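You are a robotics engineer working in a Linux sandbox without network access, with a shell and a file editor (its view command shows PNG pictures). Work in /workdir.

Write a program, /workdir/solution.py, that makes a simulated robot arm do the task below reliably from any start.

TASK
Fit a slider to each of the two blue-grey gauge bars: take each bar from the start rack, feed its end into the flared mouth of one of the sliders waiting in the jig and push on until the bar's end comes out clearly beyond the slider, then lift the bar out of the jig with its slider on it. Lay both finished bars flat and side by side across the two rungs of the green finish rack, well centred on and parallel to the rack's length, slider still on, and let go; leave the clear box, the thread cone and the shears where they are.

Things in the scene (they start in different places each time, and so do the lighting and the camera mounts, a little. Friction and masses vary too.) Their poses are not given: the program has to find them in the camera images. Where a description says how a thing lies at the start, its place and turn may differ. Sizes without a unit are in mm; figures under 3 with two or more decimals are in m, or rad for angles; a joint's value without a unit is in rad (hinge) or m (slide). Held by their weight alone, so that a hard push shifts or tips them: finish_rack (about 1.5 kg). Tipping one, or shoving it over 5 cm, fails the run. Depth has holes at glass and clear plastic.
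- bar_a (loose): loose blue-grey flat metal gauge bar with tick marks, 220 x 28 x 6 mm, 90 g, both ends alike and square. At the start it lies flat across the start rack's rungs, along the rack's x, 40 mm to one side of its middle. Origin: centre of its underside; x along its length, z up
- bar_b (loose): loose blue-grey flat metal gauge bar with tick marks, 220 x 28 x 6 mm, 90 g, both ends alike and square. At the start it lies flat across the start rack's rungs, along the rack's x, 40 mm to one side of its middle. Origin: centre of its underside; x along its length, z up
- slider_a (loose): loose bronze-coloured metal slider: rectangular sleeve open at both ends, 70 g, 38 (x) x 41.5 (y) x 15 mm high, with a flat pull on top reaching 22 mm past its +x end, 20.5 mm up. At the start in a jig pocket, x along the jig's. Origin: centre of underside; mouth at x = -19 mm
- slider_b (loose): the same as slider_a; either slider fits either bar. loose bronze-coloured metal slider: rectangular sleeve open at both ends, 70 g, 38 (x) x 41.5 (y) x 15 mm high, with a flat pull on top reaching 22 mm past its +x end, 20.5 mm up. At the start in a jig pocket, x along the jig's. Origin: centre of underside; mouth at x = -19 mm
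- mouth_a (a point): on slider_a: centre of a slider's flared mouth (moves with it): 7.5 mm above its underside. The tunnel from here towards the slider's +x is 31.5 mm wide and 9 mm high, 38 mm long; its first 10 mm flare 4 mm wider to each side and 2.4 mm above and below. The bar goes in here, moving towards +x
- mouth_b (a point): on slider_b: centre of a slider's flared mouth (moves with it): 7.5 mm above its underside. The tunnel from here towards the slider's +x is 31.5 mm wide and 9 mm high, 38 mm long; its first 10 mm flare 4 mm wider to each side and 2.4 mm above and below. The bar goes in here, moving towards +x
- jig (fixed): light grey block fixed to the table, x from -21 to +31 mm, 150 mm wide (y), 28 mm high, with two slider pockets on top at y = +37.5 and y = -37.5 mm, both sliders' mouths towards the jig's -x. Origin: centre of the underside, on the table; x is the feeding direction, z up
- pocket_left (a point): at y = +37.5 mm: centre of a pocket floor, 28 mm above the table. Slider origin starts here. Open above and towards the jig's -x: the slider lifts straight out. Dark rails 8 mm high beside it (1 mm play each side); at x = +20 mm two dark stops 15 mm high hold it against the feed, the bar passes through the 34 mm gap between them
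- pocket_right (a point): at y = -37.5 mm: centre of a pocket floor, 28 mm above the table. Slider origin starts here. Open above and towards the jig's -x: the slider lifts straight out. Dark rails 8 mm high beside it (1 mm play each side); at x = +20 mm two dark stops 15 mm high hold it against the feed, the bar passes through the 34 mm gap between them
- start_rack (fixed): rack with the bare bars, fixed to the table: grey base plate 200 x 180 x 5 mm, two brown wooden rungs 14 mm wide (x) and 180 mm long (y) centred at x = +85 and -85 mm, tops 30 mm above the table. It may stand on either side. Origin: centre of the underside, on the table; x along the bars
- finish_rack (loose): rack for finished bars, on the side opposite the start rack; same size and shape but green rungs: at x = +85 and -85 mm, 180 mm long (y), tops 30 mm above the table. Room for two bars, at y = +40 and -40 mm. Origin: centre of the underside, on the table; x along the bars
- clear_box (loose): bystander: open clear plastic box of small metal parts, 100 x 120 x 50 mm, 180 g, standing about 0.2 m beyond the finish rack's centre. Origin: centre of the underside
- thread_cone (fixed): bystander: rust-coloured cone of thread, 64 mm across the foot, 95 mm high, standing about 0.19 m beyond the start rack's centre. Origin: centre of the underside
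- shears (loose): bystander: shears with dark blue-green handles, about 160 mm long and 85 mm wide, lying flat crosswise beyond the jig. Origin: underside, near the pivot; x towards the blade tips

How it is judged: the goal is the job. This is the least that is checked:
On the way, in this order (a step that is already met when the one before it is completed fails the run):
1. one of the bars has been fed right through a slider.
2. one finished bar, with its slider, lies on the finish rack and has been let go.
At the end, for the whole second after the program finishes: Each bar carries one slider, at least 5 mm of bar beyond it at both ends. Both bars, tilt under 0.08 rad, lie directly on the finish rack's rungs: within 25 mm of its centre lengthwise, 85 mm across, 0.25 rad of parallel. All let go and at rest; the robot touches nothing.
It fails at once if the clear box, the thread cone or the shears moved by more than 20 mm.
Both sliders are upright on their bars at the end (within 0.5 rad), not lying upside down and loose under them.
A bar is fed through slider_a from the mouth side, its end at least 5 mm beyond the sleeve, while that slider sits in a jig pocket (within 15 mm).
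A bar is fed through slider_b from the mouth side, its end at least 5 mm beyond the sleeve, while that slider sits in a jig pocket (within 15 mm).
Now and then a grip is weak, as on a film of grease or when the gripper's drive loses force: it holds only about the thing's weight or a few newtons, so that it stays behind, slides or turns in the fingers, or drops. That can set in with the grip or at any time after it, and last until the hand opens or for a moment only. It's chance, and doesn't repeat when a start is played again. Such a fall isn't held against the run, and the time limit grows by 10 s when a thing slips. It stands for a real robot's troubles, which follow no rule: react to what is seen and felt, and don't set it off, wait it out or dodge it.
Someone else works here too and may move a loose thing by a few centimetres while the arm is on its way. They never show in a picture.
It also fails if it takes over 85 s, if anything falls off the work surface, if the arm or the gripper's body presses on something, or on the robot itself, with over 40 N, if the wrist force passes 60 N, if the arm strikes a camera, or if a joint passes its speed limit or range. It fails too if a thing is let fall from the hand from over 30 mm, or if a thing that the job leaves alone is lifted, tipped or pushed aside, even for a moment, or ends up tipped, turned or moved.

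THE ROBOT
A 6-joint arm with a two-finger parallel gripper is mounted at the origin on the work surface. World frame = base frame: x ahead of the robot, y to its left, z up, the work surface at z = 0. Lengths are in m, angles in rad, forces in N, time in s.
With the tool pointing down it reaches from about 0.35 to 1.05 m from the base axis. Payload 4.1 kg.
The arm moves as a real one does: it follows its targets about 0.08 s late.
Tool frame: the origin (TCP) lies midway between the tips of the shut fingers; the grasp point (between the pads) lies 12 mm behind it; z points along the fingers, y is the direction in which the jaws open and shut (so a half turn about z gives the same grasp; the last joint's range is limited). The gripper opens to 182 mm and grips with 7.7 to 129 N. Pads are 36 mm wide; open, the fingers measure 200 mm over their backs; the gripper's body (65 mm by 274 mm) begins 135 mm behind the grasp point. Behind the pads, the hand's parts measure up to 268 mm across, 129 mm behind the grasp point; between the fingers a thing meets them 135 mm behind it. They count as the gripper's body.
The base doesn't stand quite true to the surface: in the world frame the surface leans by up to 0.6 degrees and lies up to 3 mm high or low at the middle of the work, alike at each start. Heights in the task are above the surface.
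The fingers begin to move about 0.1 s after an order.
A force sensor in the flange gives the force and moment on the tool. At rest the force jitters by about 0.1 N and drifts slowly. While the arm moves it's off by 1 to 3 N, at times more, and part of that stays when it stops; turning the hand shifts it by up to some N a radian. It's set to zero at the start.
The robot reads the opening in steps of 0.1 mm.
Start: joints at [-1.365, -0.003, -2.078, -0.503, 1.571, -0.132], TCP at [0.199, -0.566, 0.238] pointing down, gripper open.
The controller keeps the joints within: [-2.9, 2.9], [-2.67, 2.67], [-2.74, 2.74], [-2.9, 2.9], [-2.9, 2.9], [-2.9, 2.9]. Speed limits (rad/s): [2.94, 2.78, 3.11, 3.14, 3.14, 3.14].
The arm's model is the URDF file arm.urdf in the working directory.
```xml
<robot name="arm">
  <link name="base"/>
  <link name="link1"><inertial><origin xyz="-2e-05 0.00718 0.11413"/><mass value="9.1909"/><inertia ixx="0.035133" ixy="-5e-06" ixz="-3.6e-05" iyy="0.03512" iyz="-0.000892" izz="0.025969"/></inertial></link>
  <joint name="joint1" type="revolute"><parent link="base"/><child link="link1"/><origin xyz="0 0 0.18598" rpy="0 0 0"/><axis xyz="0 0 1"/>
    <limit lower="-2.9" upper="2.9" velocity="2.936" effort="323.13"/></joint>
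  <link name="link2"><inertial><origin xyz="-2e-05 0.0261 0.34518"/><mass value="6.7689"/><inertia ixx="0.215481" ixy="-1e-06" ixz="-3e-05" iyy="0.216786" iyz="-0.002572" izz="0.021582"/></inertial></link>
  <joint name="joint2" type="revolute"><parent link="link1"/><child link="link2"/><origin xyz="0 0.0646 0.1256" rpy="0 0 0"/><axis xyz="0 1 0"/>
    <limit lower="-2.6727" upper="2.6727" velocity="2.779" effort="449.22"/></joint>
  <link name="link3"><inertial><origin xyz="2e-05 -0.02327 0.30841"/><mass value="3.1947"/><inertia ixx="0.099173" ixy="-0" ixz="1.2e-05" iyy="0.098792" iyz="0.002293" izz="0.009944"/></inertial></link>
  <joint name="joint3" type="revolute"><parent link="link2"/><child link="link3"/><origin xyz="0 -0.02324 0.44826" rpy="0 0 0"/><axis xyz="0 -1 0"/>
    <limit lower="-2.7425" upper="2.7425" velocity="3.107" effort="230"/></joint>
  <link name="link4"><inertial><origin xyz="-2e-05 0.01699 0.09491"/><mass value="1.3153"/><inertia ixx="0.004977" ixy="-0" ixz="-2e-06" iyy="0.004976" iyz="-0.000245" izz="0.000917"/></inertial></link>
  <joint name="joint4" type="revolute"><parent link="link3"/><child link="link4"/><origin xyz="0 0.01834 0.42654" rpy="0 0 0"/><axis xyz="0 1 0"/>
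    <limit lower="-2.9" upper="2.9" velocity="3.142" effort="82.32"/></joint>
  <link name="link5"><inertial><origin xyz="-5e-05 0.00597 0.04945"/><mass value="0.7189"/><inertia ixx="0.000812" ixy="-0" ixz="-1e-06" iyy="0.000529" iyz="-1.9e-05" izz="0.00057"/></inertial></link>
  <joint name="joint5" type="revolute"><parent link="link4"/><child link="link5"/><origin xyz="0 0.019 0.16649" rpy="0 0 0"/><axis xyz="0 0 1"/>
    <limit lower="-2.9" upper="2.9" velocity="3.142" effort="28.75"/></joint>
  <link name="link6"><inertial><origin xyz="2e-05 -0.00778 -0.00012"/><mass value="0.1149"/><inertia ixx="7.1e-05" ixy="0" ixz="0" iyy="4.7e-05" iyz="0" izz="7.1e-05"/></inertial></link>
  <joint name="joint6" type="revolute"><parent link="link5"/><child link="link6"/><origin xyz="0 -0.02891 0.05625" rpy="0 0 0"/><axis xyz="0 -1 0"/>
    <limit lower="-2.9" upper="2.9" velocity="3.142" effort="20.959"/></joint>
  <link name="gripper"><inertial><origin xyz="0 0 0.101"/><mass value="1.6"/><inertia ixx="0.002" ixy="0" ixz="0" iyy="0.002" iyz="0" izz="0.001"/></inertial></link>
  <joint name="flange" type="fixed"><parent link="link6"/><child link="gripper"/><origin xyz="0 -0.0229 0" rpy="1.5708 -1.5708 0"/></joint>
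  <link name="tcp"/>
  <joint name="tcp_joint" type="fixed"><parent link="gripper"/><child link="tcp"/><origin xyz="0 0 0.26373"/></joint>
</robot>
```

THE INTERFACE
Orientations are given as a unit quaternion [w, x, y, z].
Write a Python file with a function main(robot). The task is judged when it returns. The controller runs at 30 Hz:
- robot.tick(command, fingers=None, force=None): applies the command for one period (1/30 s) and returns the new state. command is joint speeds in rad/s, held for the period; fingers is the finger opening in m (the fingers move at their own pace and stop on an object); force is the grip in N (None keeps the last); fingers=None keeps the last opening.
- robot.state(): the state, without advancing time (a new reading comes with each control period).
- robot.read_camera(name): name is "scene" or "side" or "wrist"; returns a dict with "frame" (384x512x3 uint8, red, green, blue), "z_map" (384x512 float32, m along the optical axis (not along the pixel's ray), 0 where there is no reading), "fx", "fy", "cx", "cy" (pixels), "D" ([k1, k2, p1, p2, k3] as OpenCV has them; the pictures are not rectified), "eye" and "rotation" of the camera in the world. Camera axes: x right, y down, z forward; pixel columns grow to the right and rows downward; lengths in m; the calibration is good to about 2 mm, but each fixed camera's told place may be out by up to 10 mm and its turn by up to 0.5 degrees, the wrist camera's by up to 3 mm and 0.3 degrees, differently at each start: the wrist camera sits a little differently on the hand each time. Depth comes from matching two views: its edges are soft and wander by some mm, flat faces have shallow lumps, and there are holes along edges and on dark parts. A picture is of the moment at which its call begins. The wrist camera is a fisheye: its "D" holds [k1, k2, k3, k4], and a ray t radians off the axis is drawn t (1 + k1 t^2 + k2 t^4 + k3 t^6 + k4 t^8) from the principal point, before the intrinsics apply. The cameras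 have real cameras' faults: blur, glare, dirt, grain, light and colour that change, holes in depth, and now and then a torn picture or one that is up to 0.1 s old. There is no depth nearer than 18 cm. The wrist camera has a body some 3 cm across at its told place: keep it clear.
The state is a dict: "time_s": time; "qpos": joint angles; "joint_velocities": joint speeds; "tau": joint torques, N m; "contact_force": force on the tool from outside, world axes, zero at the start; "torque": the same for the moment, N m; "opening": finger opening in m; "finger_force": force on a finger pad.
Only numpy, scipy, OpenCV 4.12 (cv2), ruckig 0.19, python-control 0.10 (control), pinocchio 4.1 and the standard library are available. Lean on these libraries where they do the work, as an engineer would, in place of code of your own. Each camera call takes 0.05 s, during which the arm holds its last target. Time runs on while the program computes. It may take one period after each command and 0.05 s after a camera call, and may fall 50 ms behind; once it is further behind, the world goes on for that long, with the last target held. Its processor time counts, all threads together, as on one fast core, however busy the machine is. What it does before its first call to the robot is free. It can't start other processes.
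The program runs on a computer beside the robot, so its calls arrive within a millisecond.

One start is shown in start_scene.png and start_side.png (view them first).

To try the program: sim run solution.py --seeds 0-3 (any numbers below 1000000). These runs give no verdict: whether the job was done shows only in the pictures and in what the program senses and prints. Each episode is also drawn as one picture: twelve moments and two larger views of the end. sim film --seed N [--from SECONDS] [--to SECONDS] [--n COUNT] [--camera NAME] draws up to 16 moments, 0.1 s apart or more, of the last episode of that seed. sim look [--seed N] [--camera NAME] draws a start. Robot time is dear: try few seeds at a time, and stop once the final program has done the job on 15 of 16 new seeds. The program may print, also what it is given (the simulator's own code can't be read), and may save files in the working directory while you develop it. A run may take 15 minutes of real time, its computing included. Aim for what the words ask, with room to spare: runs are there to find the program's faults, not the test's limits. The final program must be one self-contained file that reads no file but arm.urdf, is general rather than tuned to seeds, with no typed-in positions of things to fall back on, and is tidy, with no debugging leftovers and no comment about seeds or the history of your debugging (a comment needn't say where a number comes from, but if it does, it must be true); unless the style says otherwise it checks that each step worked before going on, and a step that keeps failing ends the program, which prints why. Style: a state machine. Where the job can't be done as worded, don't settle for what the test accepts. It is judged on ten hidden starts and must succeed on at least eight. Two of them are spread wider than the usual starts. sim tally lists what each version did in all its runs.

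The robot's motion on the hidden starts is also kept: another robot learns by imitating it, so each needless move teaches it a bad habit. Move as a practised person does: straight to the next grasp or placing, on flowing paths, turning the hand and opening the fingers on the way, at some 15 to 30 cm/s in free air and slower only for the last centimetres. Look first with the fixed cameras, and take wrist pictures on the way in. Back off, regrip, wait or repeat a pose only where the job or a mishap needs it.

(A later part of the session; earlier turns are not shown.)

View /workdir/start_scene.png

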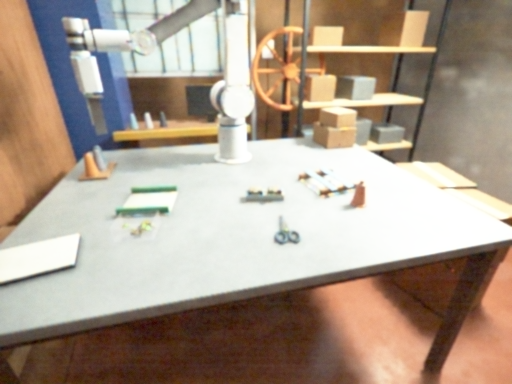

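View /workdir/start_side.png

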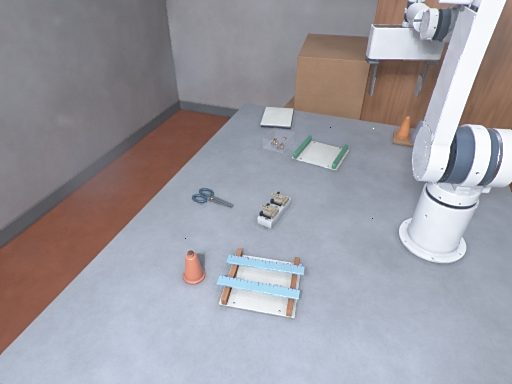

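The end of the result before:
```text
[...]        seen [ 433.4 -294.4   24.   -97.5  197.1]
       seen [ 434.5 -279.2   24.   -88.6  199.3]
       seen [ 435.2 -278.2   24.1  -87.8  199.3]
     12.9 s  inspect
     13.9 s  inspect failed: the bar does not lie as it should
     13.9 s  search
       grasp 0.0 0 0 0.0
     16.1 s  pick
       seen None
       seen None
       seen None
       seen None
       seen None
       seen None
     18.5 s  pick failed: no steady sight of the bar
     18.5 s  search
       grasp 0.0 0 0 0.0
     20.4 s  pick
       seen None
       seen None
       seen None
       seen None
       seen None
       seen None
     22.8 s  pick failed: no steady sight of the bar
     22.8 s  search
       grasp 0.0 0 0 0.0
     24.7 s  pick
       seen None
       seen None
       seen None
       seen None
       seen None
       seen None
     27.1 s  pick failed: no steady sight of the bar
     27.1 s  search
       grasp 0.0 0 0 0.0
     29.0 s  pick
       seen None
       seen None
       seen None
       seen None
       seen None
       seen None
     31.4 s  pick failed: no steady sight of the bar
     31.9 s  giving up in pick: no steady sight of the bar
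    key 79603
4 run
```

```bash
cd /workdir; PYTHONPATH=dev python3 - <<'E'
from ed import Ed
e=Ed('dev/rec.py')
e.rep("s.pics.append(dict(d,name=n,","s.pics.append(dict(d,frame=d['frame'][:250 if n=='wrist' else 999].copy(),z_map=(d['z_map'][:250 if n=='wrist' else 999]*1e4).clip(0,65000).astype('u2'),name=n,")
e.rep("pics=r.pics),open","pics=r.pics[:70]),open")
e.save()
e=Ed('dev/show.py')
e.rep("def load(k):return pickle.load(open(f'/workdir/data/r_{k}.pkl','rb'))","""def load(k):
    o=pickle.load(open(f'/workdir/data/r_{k}.pkl','rb'))
    for d in o['pics']:
        if d['z_map'].dtype==np.uint16:
            n=384-len(d['z_map']);d['z_map']=np.pad(d['z_map'],((0,n),(0,0))).astype('f4')*np.float32(1e-4);d['frame']=np.pad(d['frame'],((0,n),(0,0),(0,0)))
    return o
def keys():return [f.split('_')[1][:-4] for f in sorted(glob.glob('data/r_*.pkl'))]""")
e.save()
e=Ed('dev/t2.py')
e.between("for f in sorted","    for d in","for f in keys() if len(sys.argv)<2 else sys.argv[1].split(','):\n    o=load(f);cam=None;print('data',f)\n");e.save()
E
rm data/r_79603.pkl; sim film --seed 6 --from 11 --to 18 --n 8 --camera wrist; ls -t pics | head -3; python3 dev/show.py 78201 15 23; python3 dev/t2.py 78201 | sed -n 14,30p
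```

View /workdir/pics/part_6_0.png

View /workdir/pics/p.png

```text
picture: /workdir/pics/part_1_6.png
part_1_6.png
film_29_6.png
film_29_5.png
pick      14.2 11ms [([13.2, -58.5, -58.1, -10.1, -246.9], None)]
pick      14.7 11ms [([26.0, 10.7, -48.9, 6.1, -247.9], None)]
pick      15.2 10ms [([7.8, 2.0, -20.7, 0.6, -246.9], None)]
pick      15.9 10ms [([-4.1, 0.4, 8.6, 4.0, -251.6], None)]
pick      16.2 11ms [([-4.1, 0.4, 8.8, 3.7, -248.1], None)]
align     18.2 11ms [([-2.6, 0.5, 5.5, 3.4, -261.4], None)]
restage   20.3 11ms [([-2.3, 0.6, 5.6, 0.2, -259.2], None)]
restage   20.6 11ms [([-2.8, 0.5, 5.6, 2.6, -258.0], None)]
pick      22.1 12ms [([0.4, -0.6, -0.1, -0.5, -255.0], None)]
pick      22.1 11ms [([0.8, 0.3, -6.9, 0.5, -253.8], None)]
pick      23.0 11ms [([-4.0, 0.4, 8.7, 3.1, -247.7], None)]
pick      23.3 11ms [([-3.8, 0.5, 8.7, 2.7, -247.9], None)]
align     25.3 12ms [([-3.8, 0.4, 8.7, 4.2, -248.3], None)]
align     25.6 11ms [([-3.7, 0.4, 8.6, 4.4, -249.7], None)]
align     26.0 11ms [([-3.8, 0.4, 8.6, 3.7, -249.2], None)]
push      27.9  9ms [([-3.6, 0.4, 8.6, 2.5, -250.3], (49, True))]
push      28.2 11ms [([-3.7, 0.4, 8.7, 3.5, -248.8], (51, True))]
```

```text
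The path /workdir/pics/part_6_0.png does not exist. Please provide a valid path.
```

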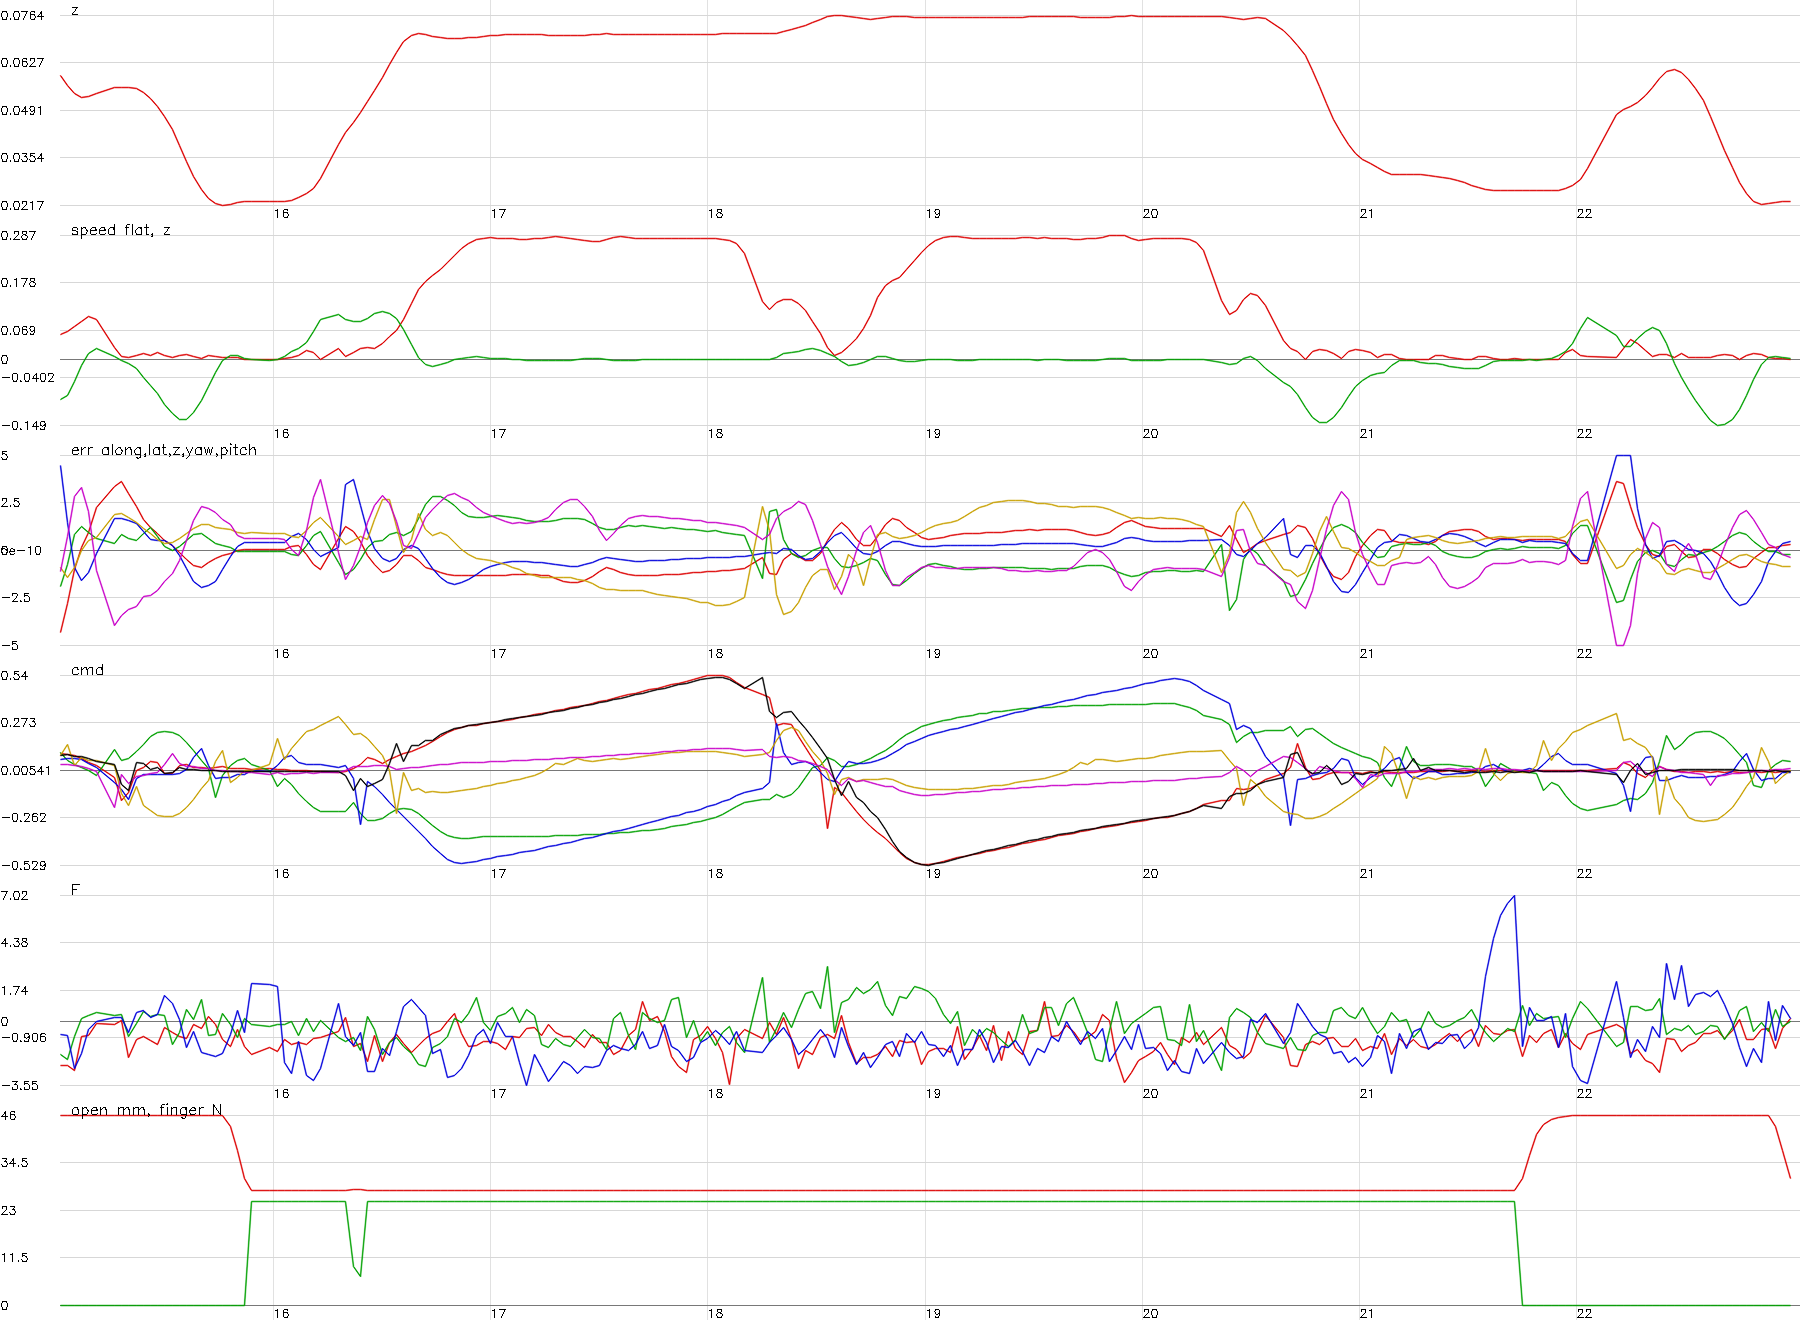

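View /workdir/pics/part_1_6.png

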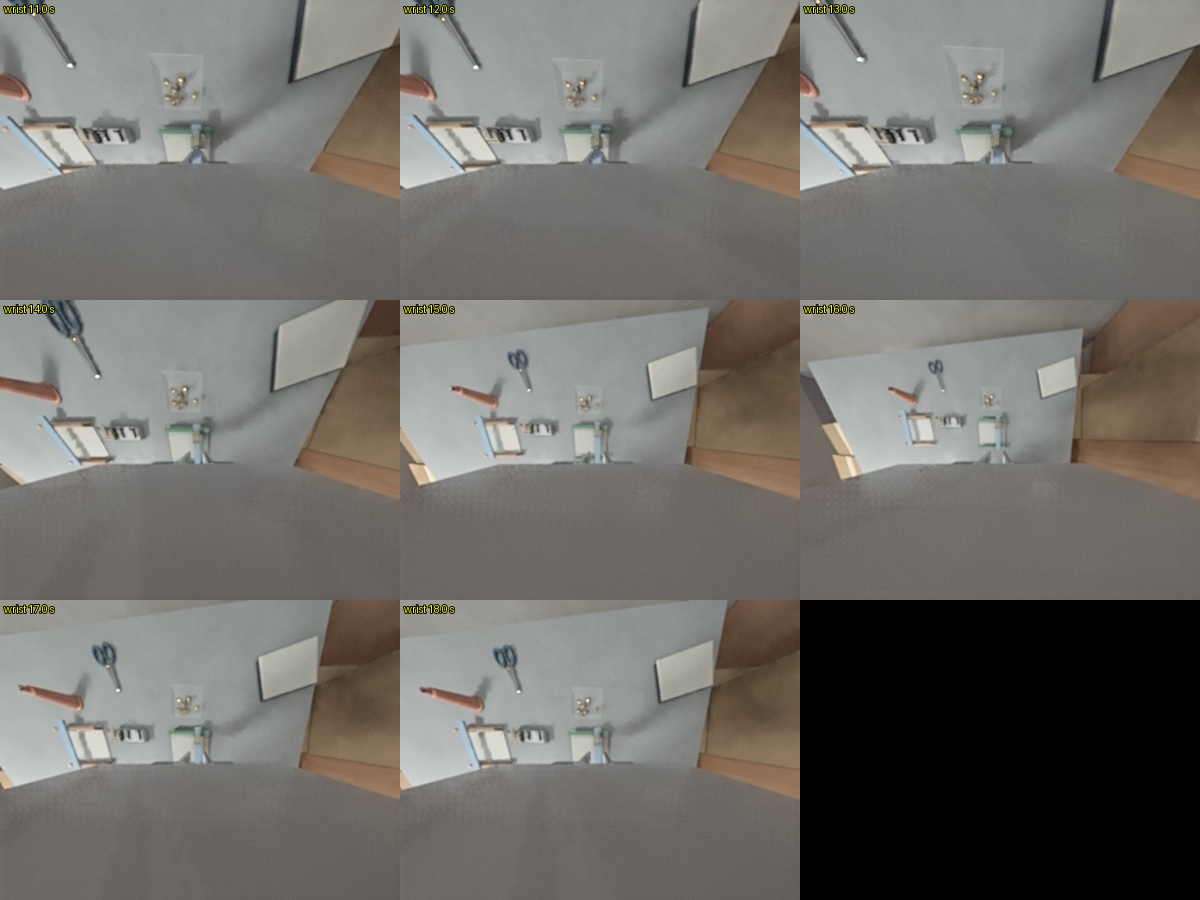

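```bash
cd /workdir; cat > dev/rec_short.py <<'E'
import sys;sys.path.insert(0,'/workdir/dev')
import rec
def hook(s,f,F):
    if s.r.state()['time_s']>17:raise RuntimeError('stop')
    return f,F
def main(robot):rec.go(robot,hook)
E
sim run dev/rec_short.py --seeds 6 | grep -v -E "^      (File|  )" | tail -32; python3 dev/t2.py 79603 | tail -14;  python3 dev/d1.py 79603:11 79603:12 79603:13.2 79603:14.9 79603:16.1 79603:16.8
```

View /workdir/pics/s.png

```text
       seen [497.5 221.4  26.2 -53.2 202. ]
       seen [497.6 221.8  26.  -54.7 197.2]
       held [  -3.5   -0.5   10.1    1.4 -200.4] None
       held [  -3.7   -0.3   10.4   -1.2 -196.6] None
      5.0 s  align
       held [  -3.6   -0.3   10.3    1.1 -197.4] None
       seen [ 380.8   12.6   27.6 -109.1  197.4]
       held [  -3.5   -0.2   10.4   -0.5 -197.2] None
       seen [ 378.7   15.5   27.3 -121.9  197.2]
       held [  -3.4   -0.3   10.4    0.6 -196.3] None
      6.9 s  push
       held [  -3.7   -0.2   10.4    0.7 -197.5] 0.053500000000000186
       held [  -3.5   -0.    10.3   -1.4 -197.8] 0.05600000000000018
      9.1 s  place
       held [  -3.6   -0.6   10.3    5.8 -197.1] 0.053500000000000186
       seen [ 435.9 -276.4   26.7 -100.2  197.1]
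       seen [ 433.4 -294.4   24.   -97.5  197.1]
       held [  -3.5   -0.2   10.3    0.8 -199.3] 0.05350000000000018
       seen [ 434.5 -279.2   24.   -88.6  199.3]
       seen [ 435.2 -278.2   24.1  -87.8  199.3]
     12.9 s  inspect
     13.9 s  inspect failed: the bar does not lie as it should
     13.9 s  search
       grasp 0.0 0 0 0.0
     16.1 s  pick
       seen None
       seen None
    Traceback (most recent call last):
    RuntimeError: stop
    key 79603
seed 6 drawn, picture: /workdir/pics/film_30_6.png
1 run
align      6.8 13ms [([-3.4, -0.4, 10.4, 2.2, -196.4], None)]
push       8.7 12ms [([-3.7, -0.1, 10.4, -1.3, -197.5], (54, True))]
push       9.0 12ms [([-3.5, -0.1, 10.4, -0.8, -197.8], (56, True))]
place     10.2 12ms [([-3.7, -0.6, 10.3, 4.6, -197.1], (54, True))]
place     10.6 10ms []
place     11.3 11ms [([-3.5, -0.3, 10.3, 2.3, -199.5], (54, True))]
place     11.7 10ms []
inspect   13.2 12ms []
inspect   13.4 12ms []
inspect   13.7 10ms []
search    15.2 10ms []
search    16.0  9ms [([89.1, -0.0, -205.3, -0.4, 8.4], (52, True))]
pick      16.6  9ms []
pick      16.9  9ms []
11.2833 [(array([ 433.2, -292. ,   60.6,  -95.6,   -4. ]), 0.05350000000000018)]
11.6667 []
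13.1833 []
15.1667 []
16.0167 [(array([ 432.7, -276.8,   34.2,  -87.4,    8.4]), 0.05200000000000018)]
16.9167 []
```

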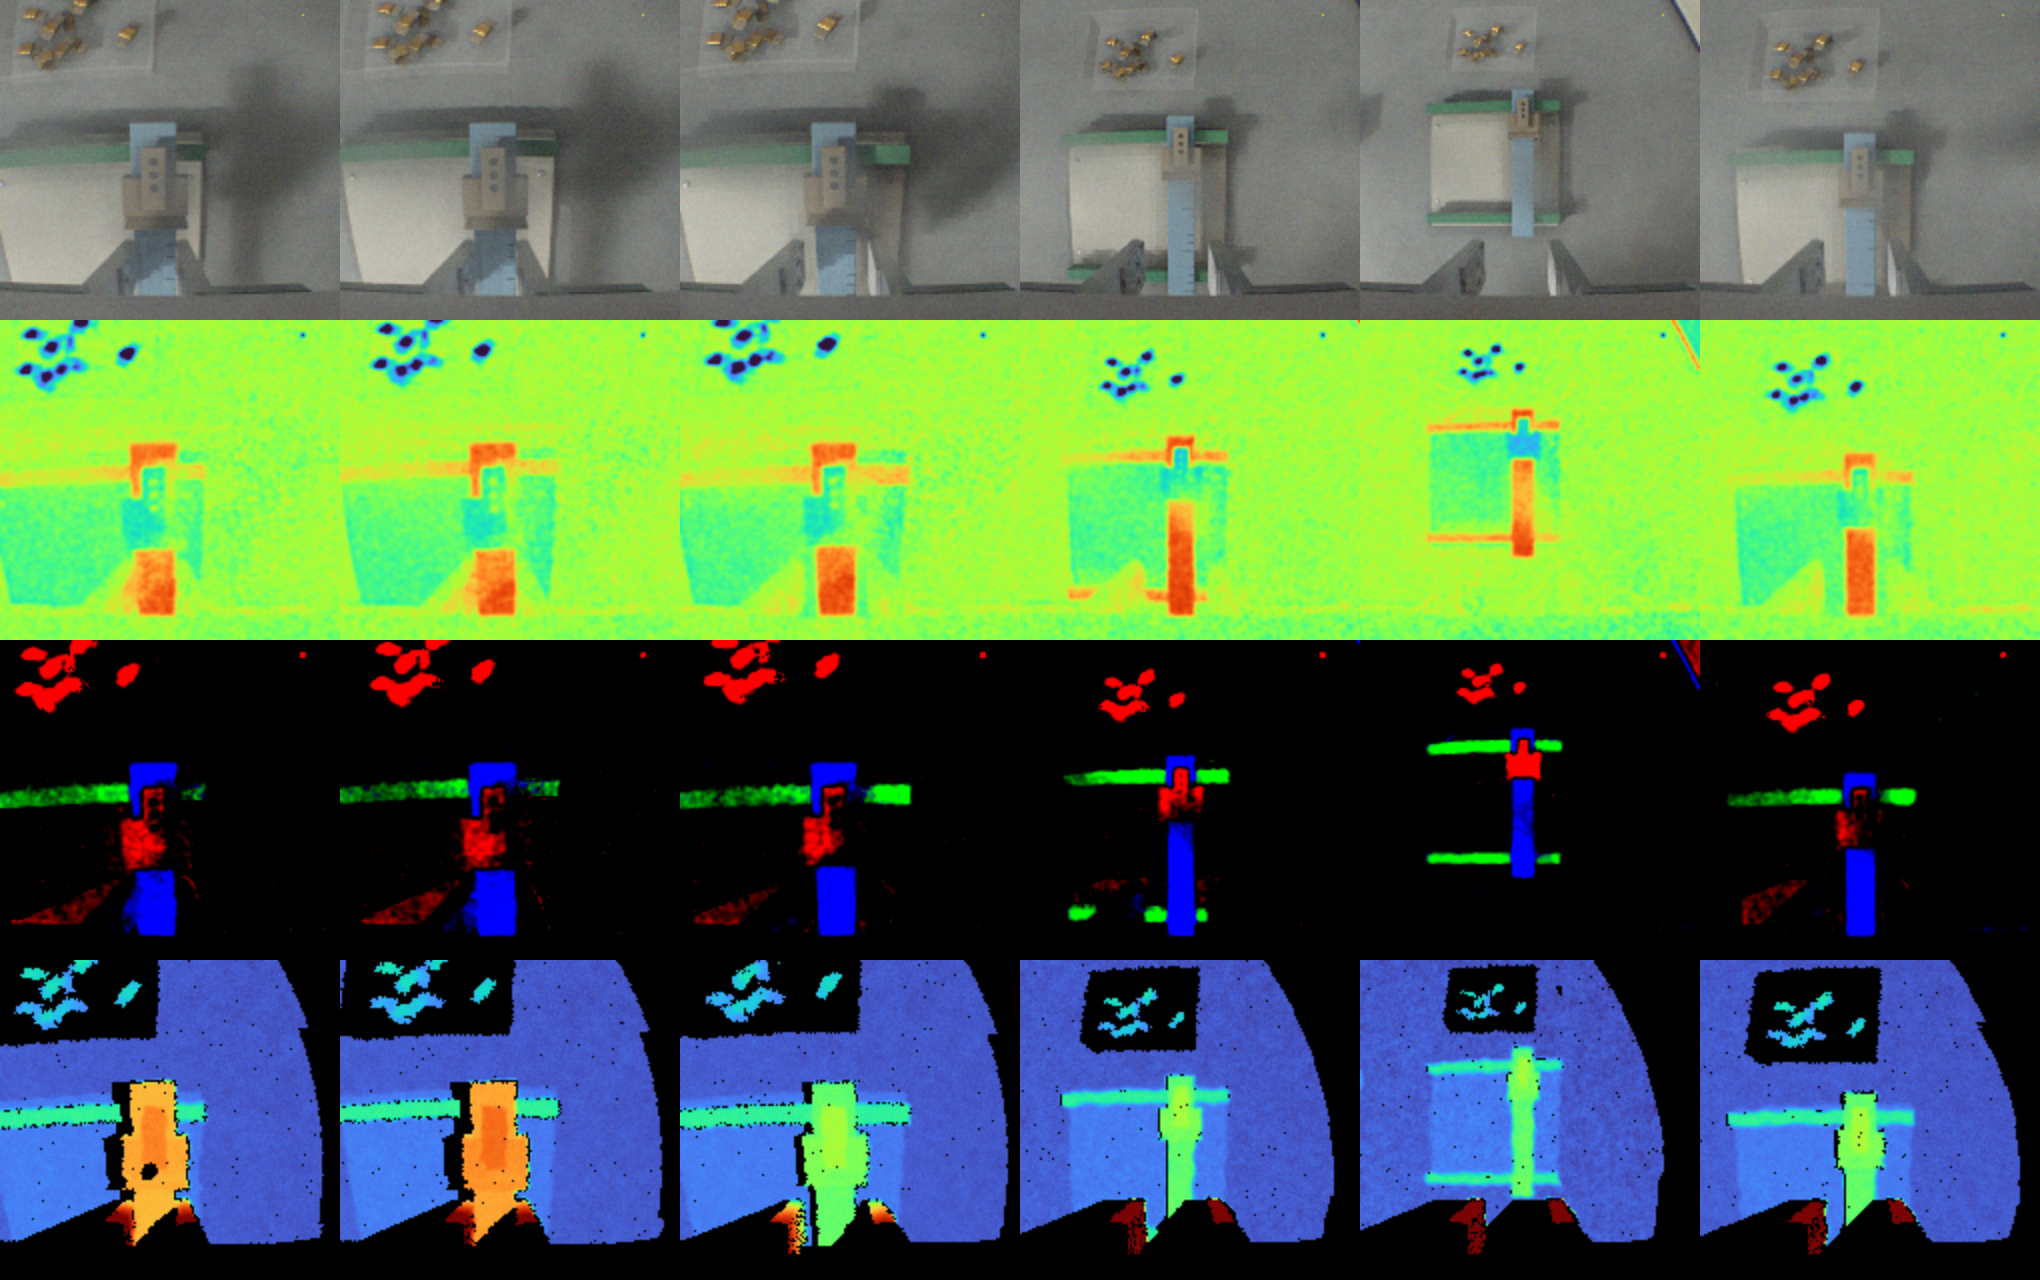

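```bash
cd /workdir; PYTHONPATH=dev python3 - <<'E'
from ed import Ed
e=Ed()
e.rep('''        depth = shot["z_map"]
''','''        depth = np.where(shot["z_map"] > 0, shot["z_map"], np.float32("nan"))
''')
e.rep("self.valid = (depth > 0) & (cv2.magnitude(x - float(centre[0]), y - float(centre[1])) < radius)","self.valid = cv2.magnitude(x - float(centre[0]), y - float(centre[1])) < radius")
e.rep('''        self.warm = ramp(-coolness, -0.02, 0.03)
''','')
e.rep("* (self.height > 0.009)\n","* ~(self.height < 0.009)\n")
e.rep("raised = ramp(picture.height, 0.010, 0.025) * (picture.height < 0.065) * picture.valid","raised = np.where(picture.valid & (picture.height < 0.065), ramp(picture.height, 0.010, 0.025), 0)")
e.rep('''        return cv2.remap(image, pixels, None, cv2.INTER_LINEAR)
''','''        return cv2.remap(image, pixels, None, cv2.INTER_LINEAR)

    def probe(self, pose, places):
        """Blue, bronze, and how far above each place (given in a pose's frame) the surface is; nan if unknown."""
        points = to_world(pose, places)
        above = (self.sample(self.points, points) - points) @ pose.rotation[:, 2]
        return self.sample(self.blue, points), self.sample(self.bronze, points), above
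''')
e.rep('''    slider: float = None    # where along it a slider's centre is
''','''    slider: float = None    # where along it a slider's centre is
    upright: bool = True    # the slider's pull is on top
''')
e.between('def find_slider_on','def find_bars','''def running_mean(values, first, last):
    """For each index i, the mean of the values from i + first to i + last."""
    pad = max(abs(first), abs(last))
    sums = np.r_[0, np.cumsum(np.pad(values, pad))]
    index = np.arange(len(values)) + pad
    return (sums[index + last + 1] - sums[index + first]) / (last - first + 1)


def with_slider(picture, pose):
    """The bar at this pose, with its slider if a sleeve hides the blue and a pull stands above it."""
    xs = np.arange(-0.18, 0.18, 0.001)
    blue, bronze, above = picture.probe(pose, grid(xs, [-0.012, -0.010, 0.010, 0.012], 0.006))
    bronze = bronze * ~(np.abs(above) > 0.008)
    sleeve = running_mean(np.maximum((1 - blue) * (np.abs(above) < 0.008), bronze).mean(1), -19, 19)
    bronze = running_mean(bronze.mean(1), -19, 19)
    _, pull, above = picture.probe(pose, grid(xs, [-0.003, 0, 0.003], 0.012))
    pull = np.where(np.isnan(above), pull, np.abs(above) < 0.005).mean(1)
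    pull = np.maximum(running_mean(pull, 0, 39), running_mean(pull, -39, 0))
    score = (sleeve + 0.5 * np.maximum(pull, bronze)) * (np.abs(xs) < (BAR_LENGTH + SLEEVE_LENGTH) / 2)
    best = score.argmax()
    if sleeve[best] < 0.6 or max(pull[best], bronze[best]) < 0.55:
        return Bar(pose)
    return Bar(pose, xs[best], pull[best] > 0.3)


def fit_bar(picture, strip, yaw):
    """The bar in a strip of blue points, placed by its front end as the hand may hide the rest; or None."""
    side_view = to_local(frame(*np.median(strip, axis=0), yaw), strip)[:, (0, 2)]
    slope, in_line = find_strip(side_view, 0.008, np.arange(-1.0, 1.0, 0.02))
    strip = strip[in_line]
    top = frame(*strip.mean(0), yaw, -slope)
    local = to_local(top, strip)
    xs = np.sort(local[:, 0])
    xs = max(np.split(xs, np.flatnonzero(np.diff(xs) > SLEEVE_LENGTH / 2 + PULL_TIP + 0.005) + 1), key=len)
    if len(xs) < 100:
        return None
    slope, _, rise = fit_plane(local[np.abs(local[:, 1]) < BAR_WIDTH / 2 - 0.004], (0, 0, 0), (0.006, 0.003, 0.002))
    top = top * frame(z=rise, pitch=-np.arctan(slope))
    # Glare or dirt can bleach the end: follow the flat top on from the last blue.
    ahead = xs[-5] + np.arange(-0.002, 0.06, 0.001)
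    _, bronze, above = picture.probe(top, grid(ahead, np.linspace(-0.008, 0.008, 5)))
    flat = ((np.abs(above) < 0.0025) & (bronze < 0.5)).mean(1) > 0.3
    front = ahead[np.argmax(running_mean(flat, 0, 3) == 0)]
    pose, found = fit_outline(picture, picture.tint, top * frame(max(front, xs[-5]) - BAR_LENGTH / 2, 0, -BAR_THICKNESS / 2),
                              BAR_OUTLINE, (0.007, 0.003))
    blue, bronze, above = picture.probe(pose, grid(np.linspace(0, 0.105, 22), [-0.009, 0, 0.009], BAR_THICKNESS / 2))
    filled = np.where(np.isnan(above), blue + bronze, above > -0.003).mean()
    return with_slider(picture, pose) if found.sum() >= 9 and filled > 0.75 else None


''')
e.between('    right, left = np.percentile','    return picture.level(x, y, RACKED','''    # Along the rung: what is green or of its height speaks for it, what is lower against it.
    ys = np.arange(-0.2, 0.2, 0.001)
    line = to_world(rung, grid([-0.003, 0, 0.003], ys, points[0, 2]))
    height = picture.sample(picture.height, line)
    evidence = np.where(height < RUNG_TOP / 2, -1.0, np.abs(height - RUNG_TOP) < 0.004)
    evidence = np.maximum(picture.sample(picture.green, line), 0) + evidence
    score = running_mean(np.clip(evidence, -1, 1).mean(0), -90, 90)
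    fitting = ys[score > score.max() - 0.01]
    if score.max() < 0.4 or np.ptp(fitting) > 0.03:
        return None
    x, y, _, yaw, _ = coords(rung * frame(-RUNG_X, fitting.mean()))
''')
e.rep("np.maximum(picture.sample(picture.green, line), 0) + evidence","picture.sample(picture.green, line) + evidence")
e.rep('''    view = picture.sample(picture.bronze, to_world(top, grid(xs, ys)))
''','''    _, bronze, above = picture.probe(top, grid(xs, ys))
    view = np.where(np.isnan(above), bronze, (bronze + (np.abs(above - 0.002) < 0.006)) / 2).astype("f4")
''')
e.rep("        if bar.slider is not None and bar.slider < 0.08 and not pull_shows(picture, bar):\n            raise Mishap(\"the bar lies with its slider upside down\", \"again\")\n","")
e.rep('''        if bar.slider is not None and bar.slider < -0.01:
''','''        if not bar.upright:
            raise Mishap("the bar lies with its slider upside down", "again")
        if bar.slider is not None and bar.slider < -0.01:
''')
e.rep("return (bar.slider is not None and abs(x + bar.slider) < SLIDER_LIMIT + 0.003 and abs(x) < 0.016\n                and","return (bar.slider is not None and bar.upright and abs(x + bar.slider) < SLIDER_LIMIT + 0.005 and abs(x) < 0.016\n                and")
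e.s=e.s.replace("with_slider=","loaded=").replace("not (with_slider and","not (loaded and")
e.save()
e=Ed('dev/t2.py');e.rep("bool(S.pull_shows(pic,b))","bool(b.upright)");e.save()
E
cat > dev/t3.py <<'E'
from show import *
import time
for f in keys() if len(sys.argv)<2 else sys.argv[1].split(','):
    o=load(f);cam=None;print('data',f)
    for d in o['pics']:
        if d['name']!='wrist':continue
        cam=cam or S.Camera(d);H=S.KINEMATICS.hand(d['state']['qpos']);t=time.time();pic=S.Picture(cam,d,(H*S.frame(.06)).translation,.26)
        B=sorted(S.find_bars(pic,S.coords(H)[3]),key=lambda b:S.apart(b.pose,H));x=''
        if d['tag'] in('place','inspect'):
            r=S.find_finish_rack(pic,S.frame(*d['finish']));x='rack '+str(r and (S.coords(r)[:4]*1e3).round(1))
        if d['tag']=='align':
            p=d['pocket'];both=d['finished']==0;r=S.find_sliders(pic,S.frame(*d['jig']),[p,-p] if both else [p],both);x='jig '+str(r and (S.coords(r*S.frame(0,p))[:4]*1e3).round(1))
        print(d['tag'].ljust(8),'%5.1f'%d['state']['time_s'],'%2.0fms'%((time.time()-t)*1e3),[(S.coords(H.actInv(b.pose))*1e3).round(1).tolist() for b in B[:1]],[b.slider and (round(b.slider*1e3),int(b.upright)) for b in B],x)
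E
python3 dev/t3.py 79603,80154,80972,81830
```

```text
data 79603
pick       3.6 25ms [[9.9, 34.3, -51.8, 42.6, -199.1]] [None, None] 
pick       3.8 19ms [[5.1, 9.7, -54.5, 38.9, -199.6]] [None, None] 
pick       4.6 16ms [[-3.5, -0.5, 10.2, 1.3, -199.9]] [None, None] 
pick       5.0 17ms [[-3.5, -0.3, 10.5, -2.3, -196.2]] [None, None] 
align      6.0 28ms [[-3.4, -0.4, 10.4, 1.6, -196.9]] [None, None] jig [ 529.4   -3.8   38.1 -108. ]
align      6.4 24ms [[-3.3, -0.3, 10.5, 0.3, -196.0]] [None] jig [ 527.2   -2.9   37.8 -122.1]
align      6.8 24ms [[-3.2, -0.4, 10.5, 1.2, -195.8]] [None] jig [ 526.1   -2.1   37.7 -126.8]
push       8.7 12ms [[-3.4, -0.2, 10.5, -1.5, -196.3]] [(54, 1)] 
push       9.0 12ms [[-3.3, -0.2, 10.5, -0.9, -195.8]] [(55, 1)] 
place     10.2 12ms [[-3.5, -0.5, 10.4, 2.6, -196.0]] [(54, 1)] rack [ 440.  -237.7   37.5  -95. ]
place     10.6 13ms [[-3.4, -0.5, 10.4, 3.0, -197.8]] [(54, 1)] rack [ 439.2 -236.2   34.9  -92.2]
place     11.3 16ms [[-3.4, -0.3, 10.6, 0.8, -195.7]] [(54, 1)] rack [ 438.8 -236.9   34.8  -88.1]
place     11.7 13ms [[-3.3, -0.3, 10.3, 2.6, -197.6]] [(53, 1)] rack [ 439.4 -237.8   34.9  -85.7]
inspect   13.2 12ms [[-2.0, -0.3, 3.1, 0.4, -196.7]] [(54, 1)] rack [ 439.3 -237.    34.9  -90.5]
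inspect   13.4 12ms [[2.7, 0.1, -22.1, -3.0, -196.8]] [(54, 1)] rack [ 439.  -237.3   34.9  -83.9]
inspect   13.7 16ms [[7.2, -0.3, -46.2, -1.2, -197.7]] [(55, 1)] rack [ 439.1 -236.8   34.9  -96.1]
search    15.2 12ms [[28.5, 0.0, -115.2, 0.7, 3.5]] [(53, 1)] 
search    16.0 15ms [[89.3, -0.0, -205.3, -0.1, 8.1]] [(51, 1)] 
pick      16.6 11ms [[43.2, 0.7, -140.1, 0.0, 2.1]] [(52, 1)] 
pick      16.9 11ms [[1.6, -0.9, -72.7, -1.7, -3.7]] [(54, 1)] 
data 80154
pick       2.2 22ms [[44.9, 26.1, -57.9, 2.9, -48.0]] [None, None] 
pick       2.6 21ms [[-0.0, -1.9, -55.7, -3.3, -45.5]] [None, None] 
pick       3.4 18ms [[-5.0, 0.4, 12.4, -11.8, -50.4]] [None, None] 
pick       3.7 18ms [[-4.9, 0.2, 12.1, -9.3, -54.3]] [None, None] 
align      4.9 33ms [[-4.7, -0.0, 12.1, -4.0, -55.0]] [None] jig [583.2 -83.5  34.4 163.2]
align      5.2 29ms [[-4.9, 0.0, 12.1, -6.0, -55.3]] [None] jig [583.1 -84.   34.5 172.2]
align      5.6 29ms [[-4.8, -0.1, 12.3, -7.0, -53.6]] [None] jig [583.6 -84.1  34.2 167.8]
push       7.5 18ms [[-4.5, 4.7, 12.3, -56.1, -54.3]] [(51, 1)] 
push       7.8 17ms [[-4.9, -0.2, 10.1, -4.3, -35.2]] [(53, 1)] 
place      9.6 13ms [[-4.9, 0.4, 10.1, -9.4, -34.0]] [(52, 1)] rack [ 557.6  259.3   33.9 -268.3]
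place      9.8 13ms [[-4.9, 0.6, 10.0, -9.6, -34.6]] [(51, 1)] rack [ 557.8  259.7   36.5 -267.3]
place     10.5 13ms [[-5.2, 0.4, 10.1, -11.5, -33.1]] [(51, 1)] rack [ 557.7  259.5   35.3 -268. ]
inspect   12.0 14ms [[-3.8, 0.0, 2.1, 0.1, -39.5]] [(52, 1)] rack [ 557.6  259.    36.3 -268.4]
pick      14.7 16ms [[0.8, -50.6, -58.6, 2.2, 1.0]] [None] 
pick      14.9 13ms [[-4.4, -6.7, -56.9, -4.5, 0.5]] [None] 
pick      15.9 17ms [[-5.4, 0.2, 3.6, -10.6, 1.4]] [None] 
pick      16.2 13ms [[-5.2, -0.0, 3.6, -6.6, 1.4]] [None] 
align     17.3 21ms [[-5.3, 0.1, 3.4, -6.6, -1.2]] [None] jig [ 595.2 -158.2   35.1  167.8]
align     17.6 21ms [[-5.6, 0.0, 3.5, -5.3, 0.5]] [None] jig [ 595.1 -157.6   34.5  167.8]
align     18.1 21ms [[-5.5, -0.1, 3.4, -6.9, -2.0]] [None] jig [ 595.7 -157.9   34.2  167.8]
push      19.9 18ms [[-5.4, 0.2, 3.6, -8.6, -1.4]] [(51, 1)] 
push      20.2 19ms [[-5.4, 0.1, 3.6, -8.2, 0.5]] [(53, 1)] 
place     21.9 18ms [[-5.2, 0.2, 3.6, -6.2, 1.2]] [(50, 1), (51, 1)] rack [ 557.1  259.5   33.5 -267. ]
place     22.1 19ms [[-5.3, 0.3, 3.6, -8.6, 2.2]] [(50, 1), (51, 1)] rack [ 557.   259.3   33.8 -271.5]
inspect   23.6 18ms [[-4.2, 0.2, -3.1, -1.1, -7.3]] [(50, 1), (52, 1)] rack [ 557.   258.    33.6 -263.1]
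data 80972
pick       3.7 16ms [[-2.7, 54.7, -58.5, 25.6, 1.0]] [None, None] 
pick       4.0 16ms [[-6.9, 5.7, -58.6, 12.4, 4.0]] [None, None] 
pick       5.1 17ms [[-5.3, 0.6, 13.6, -1.8, 0.4]] [None, None] 
pick       5.4 17ms [[-5.3, 0.5, 13.7, -0.5, 1.5]] [None, None] 
align      7.1 28ms [[-5.2, 0.6, 13.6, -1.5, 0.7]] [None] jig [ 685.7 -119.5   32.2  137.8]
align      7.3 28ms [[-5.3, 0.8, 13.6, -4.0, 1.2]] [None] jig [ 685.3 -119.    32.1  137.3]
align      7.7 29ms [[-5.3, 0.6, 13.6, -1.2, 1.2]] [None] jig [ 685.2 -118.4   32.2  140.2]
push       9.6 20ms [[-5.2, 0.4, 13.7, -2.1, 1.1]] [(50, 1)] 
push       9.9 18ms [[-5.2, 0.5, 13.8, -2.3, 1.8]] [(52, 1)] 
place     11.2 13ms [[-5.2, 0.5, 13.8, -0.9, 3.3]] [(51, 1)] rack [ 495.1 -342.4   30.1 -181.1]
place     11.6 13ms [[-5.1, 0.5, 13.7, -0.4, 2.7]] [(50, 1)] rack [ 494.4 -343.    29.2 -184.1]
inspect   13.1 13ms [[-4.1, -0.5, 7.5, 2.0, 4.1]] [(50, 1)] rack [ 494.5 -342.3   29.1 -182. ]
pick      16.0 11ms [[-10.7, 47.7, -58.9, 7.7, -0.8]] [None] 
pick      16.2 12ms [[-5.3, 6.9, -56.3, 2.8, 2.4]] [None] 
pick      17.4 13ms [[-4.3, 0.5, 13.5, -0.9, 0.3]] [None] 
pick      17.7 12ms [[-4.3, 0.5, 13.4, 0.4, -0.9]] [None] 
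align     19.4 17ms [[-4.1, 0.6, 13.7, -1.3, 2.1]] [None] jig [676.2 -45.9  32.5 140.2]
align     19.6 16ms [[-4.3, 0.6, 13.6, -0.6, 1.4]] [None] jig [675.9 -44.9  32.3 140.2]
align     20.1 17ms [[-4.3, 0.5, 13.6, 0.9, 1.2]] [None] jig [675.9 -44.3  32.4 140.2]
push      22.0 17ms [[-4.2, 0.3, 13.7, 0.1, 1.7]] [(50, 1)] 
push      22.3 19ms [[-4.2, 0.4, 13.6, -0.4, 1.3]] [(52, 1)] 
place     23.6 20ms [[-4.2, 0.5, 13.6, -0.3, 1.6]] [(50, 1), (51, 1)] rack [ 494.4 -350.3   32.2 -184. ]
place     23.8 20ms [[-4.2, 0.5, 13.6, 0.6, 2.6]] [(49, 1), (50, 1)] rack [ 495.3 -342.9   29.9 -183.2]
place     24.0 19ms [[-4.3, 0.4, 13.6, 0.6, 1.4]] [(50, 1), (51, 1)] rack [ 494.9 -343.2   29.3 -181.6]
inspect   25.4 20ms [[-2.3, -0.8, 7.9, 0.4, -1.1]] [(50, 1), (51, 1)] rack [ 495.3 -342.4   30.5 -182.7]
data 81830
pick       4.0 19ms [[-22.6, 41.8, -57.7, -0.5, -102.6]] [None, None] 
pick       4.5 17ms [[-8.3, -5.2, -31.0, -1.5, -96.5]] [None, None] 
pick       5.4 18ms [[-5.5, -0.1, 11.0, -1.7, -98.2]] [None, None] 
feed       7.3 14ms [[-5.0, -0.2, 11.0, -1.6, -100.2]] [None] 
feed       7.7 13ms [[-5.4, -0.1, 11.0, -1.5, -99.1]] [None] 
feed       8.0 13ms [[-5.3, -0.1, 11.0, -2.2, -98.1]] [None] 
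feed      10.0 15ms [[-5.3, -0.2, 10.9, -2.8, -100.7]] [(51, 1)] 
feed      10.3 14ms [[-5.3, -0.2, 10.9, -2.9, -99.4]] [(54, 1)] 
place     11.4 13ms [[-5.3, -0.2, 10.9, -2.0, -98.2]] [(51, 1)] rack [ 443.2 -349.8   35.1 -265. ]
place     11.9 13ms [[-5.3, -0.3, 10.8, -1.4, -101.8]] [(51, 1)] rack [ 441.9 -350.9   32.9 -259. ]
place     12.0 13ms [[-5.3, -0.2, 11.0, -1.6, -98.2]] [(51, 1)] rack [ 442.1 -350.5   32.8 -263.1]
inspect   12.9 13ms [[-4.4, -0.5, 3.4, -0.3, -99.9]] [(51, 1)] rack [ 442.5 -351.1   32.6 -258.1]
pick      16.0 12ms [[1.9, 45.3, -55.8, 8.9, -200.5]] [None] 
pick      16.3 12ms [[8.0, 6.7, -51.9, 1.5, -199.7]] [None] 
pick      17.6 12ms [[-4.3, -0.1, 8.6, -4.6, -198.0]] [None] 
feed      19.5 12ms [[-4.2, -0.1, 8.6, -4.1, -200.2]] [None] 
feed      19.8 13ms [[-4.2, -0.1, 8.7, -4.1, -199.8]] [None] 
feed      20.2 13ms [[-4.3, -0.1, 8.8, -4.0, -196.9]] [None] 
feed      22.2 12ms [[-4.3, -0.2, 8.8, -4.3, -198.6]] [(50, 1)] 
feed      22.5 12ms [[-4.3, -0.2, 9.0, -4.7, -195.2]] [(53, 1)] 
place     23.6 21ms [[-4.3, -0.2, 8.8, -3.3, -196.7]] [(50, 1), (51, 1)] rack [ 440.8 -360.3   36.8 -261.2]
place     23.9 17ms [[-4.2, -0.2, 8.6, -2.5, -199.3]] [(51, 1), (51, 1)] rack [ 442.9 -351.7   34.7 -258.9]
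place     24.2 17ms [[-4.2, -0.2, 8.8, -4.0, -199.1]] [(51, 1), (51, 1)] rack [ 443.  -351.2   33.9 -257.1]
inspect   25.3 19ms [[-1.2, -1.2, 1.2, -3.2, -202.2]] [(51, 1), (51, 1)] rack [ 443.1 -351.1   34.2 -259.4]
```

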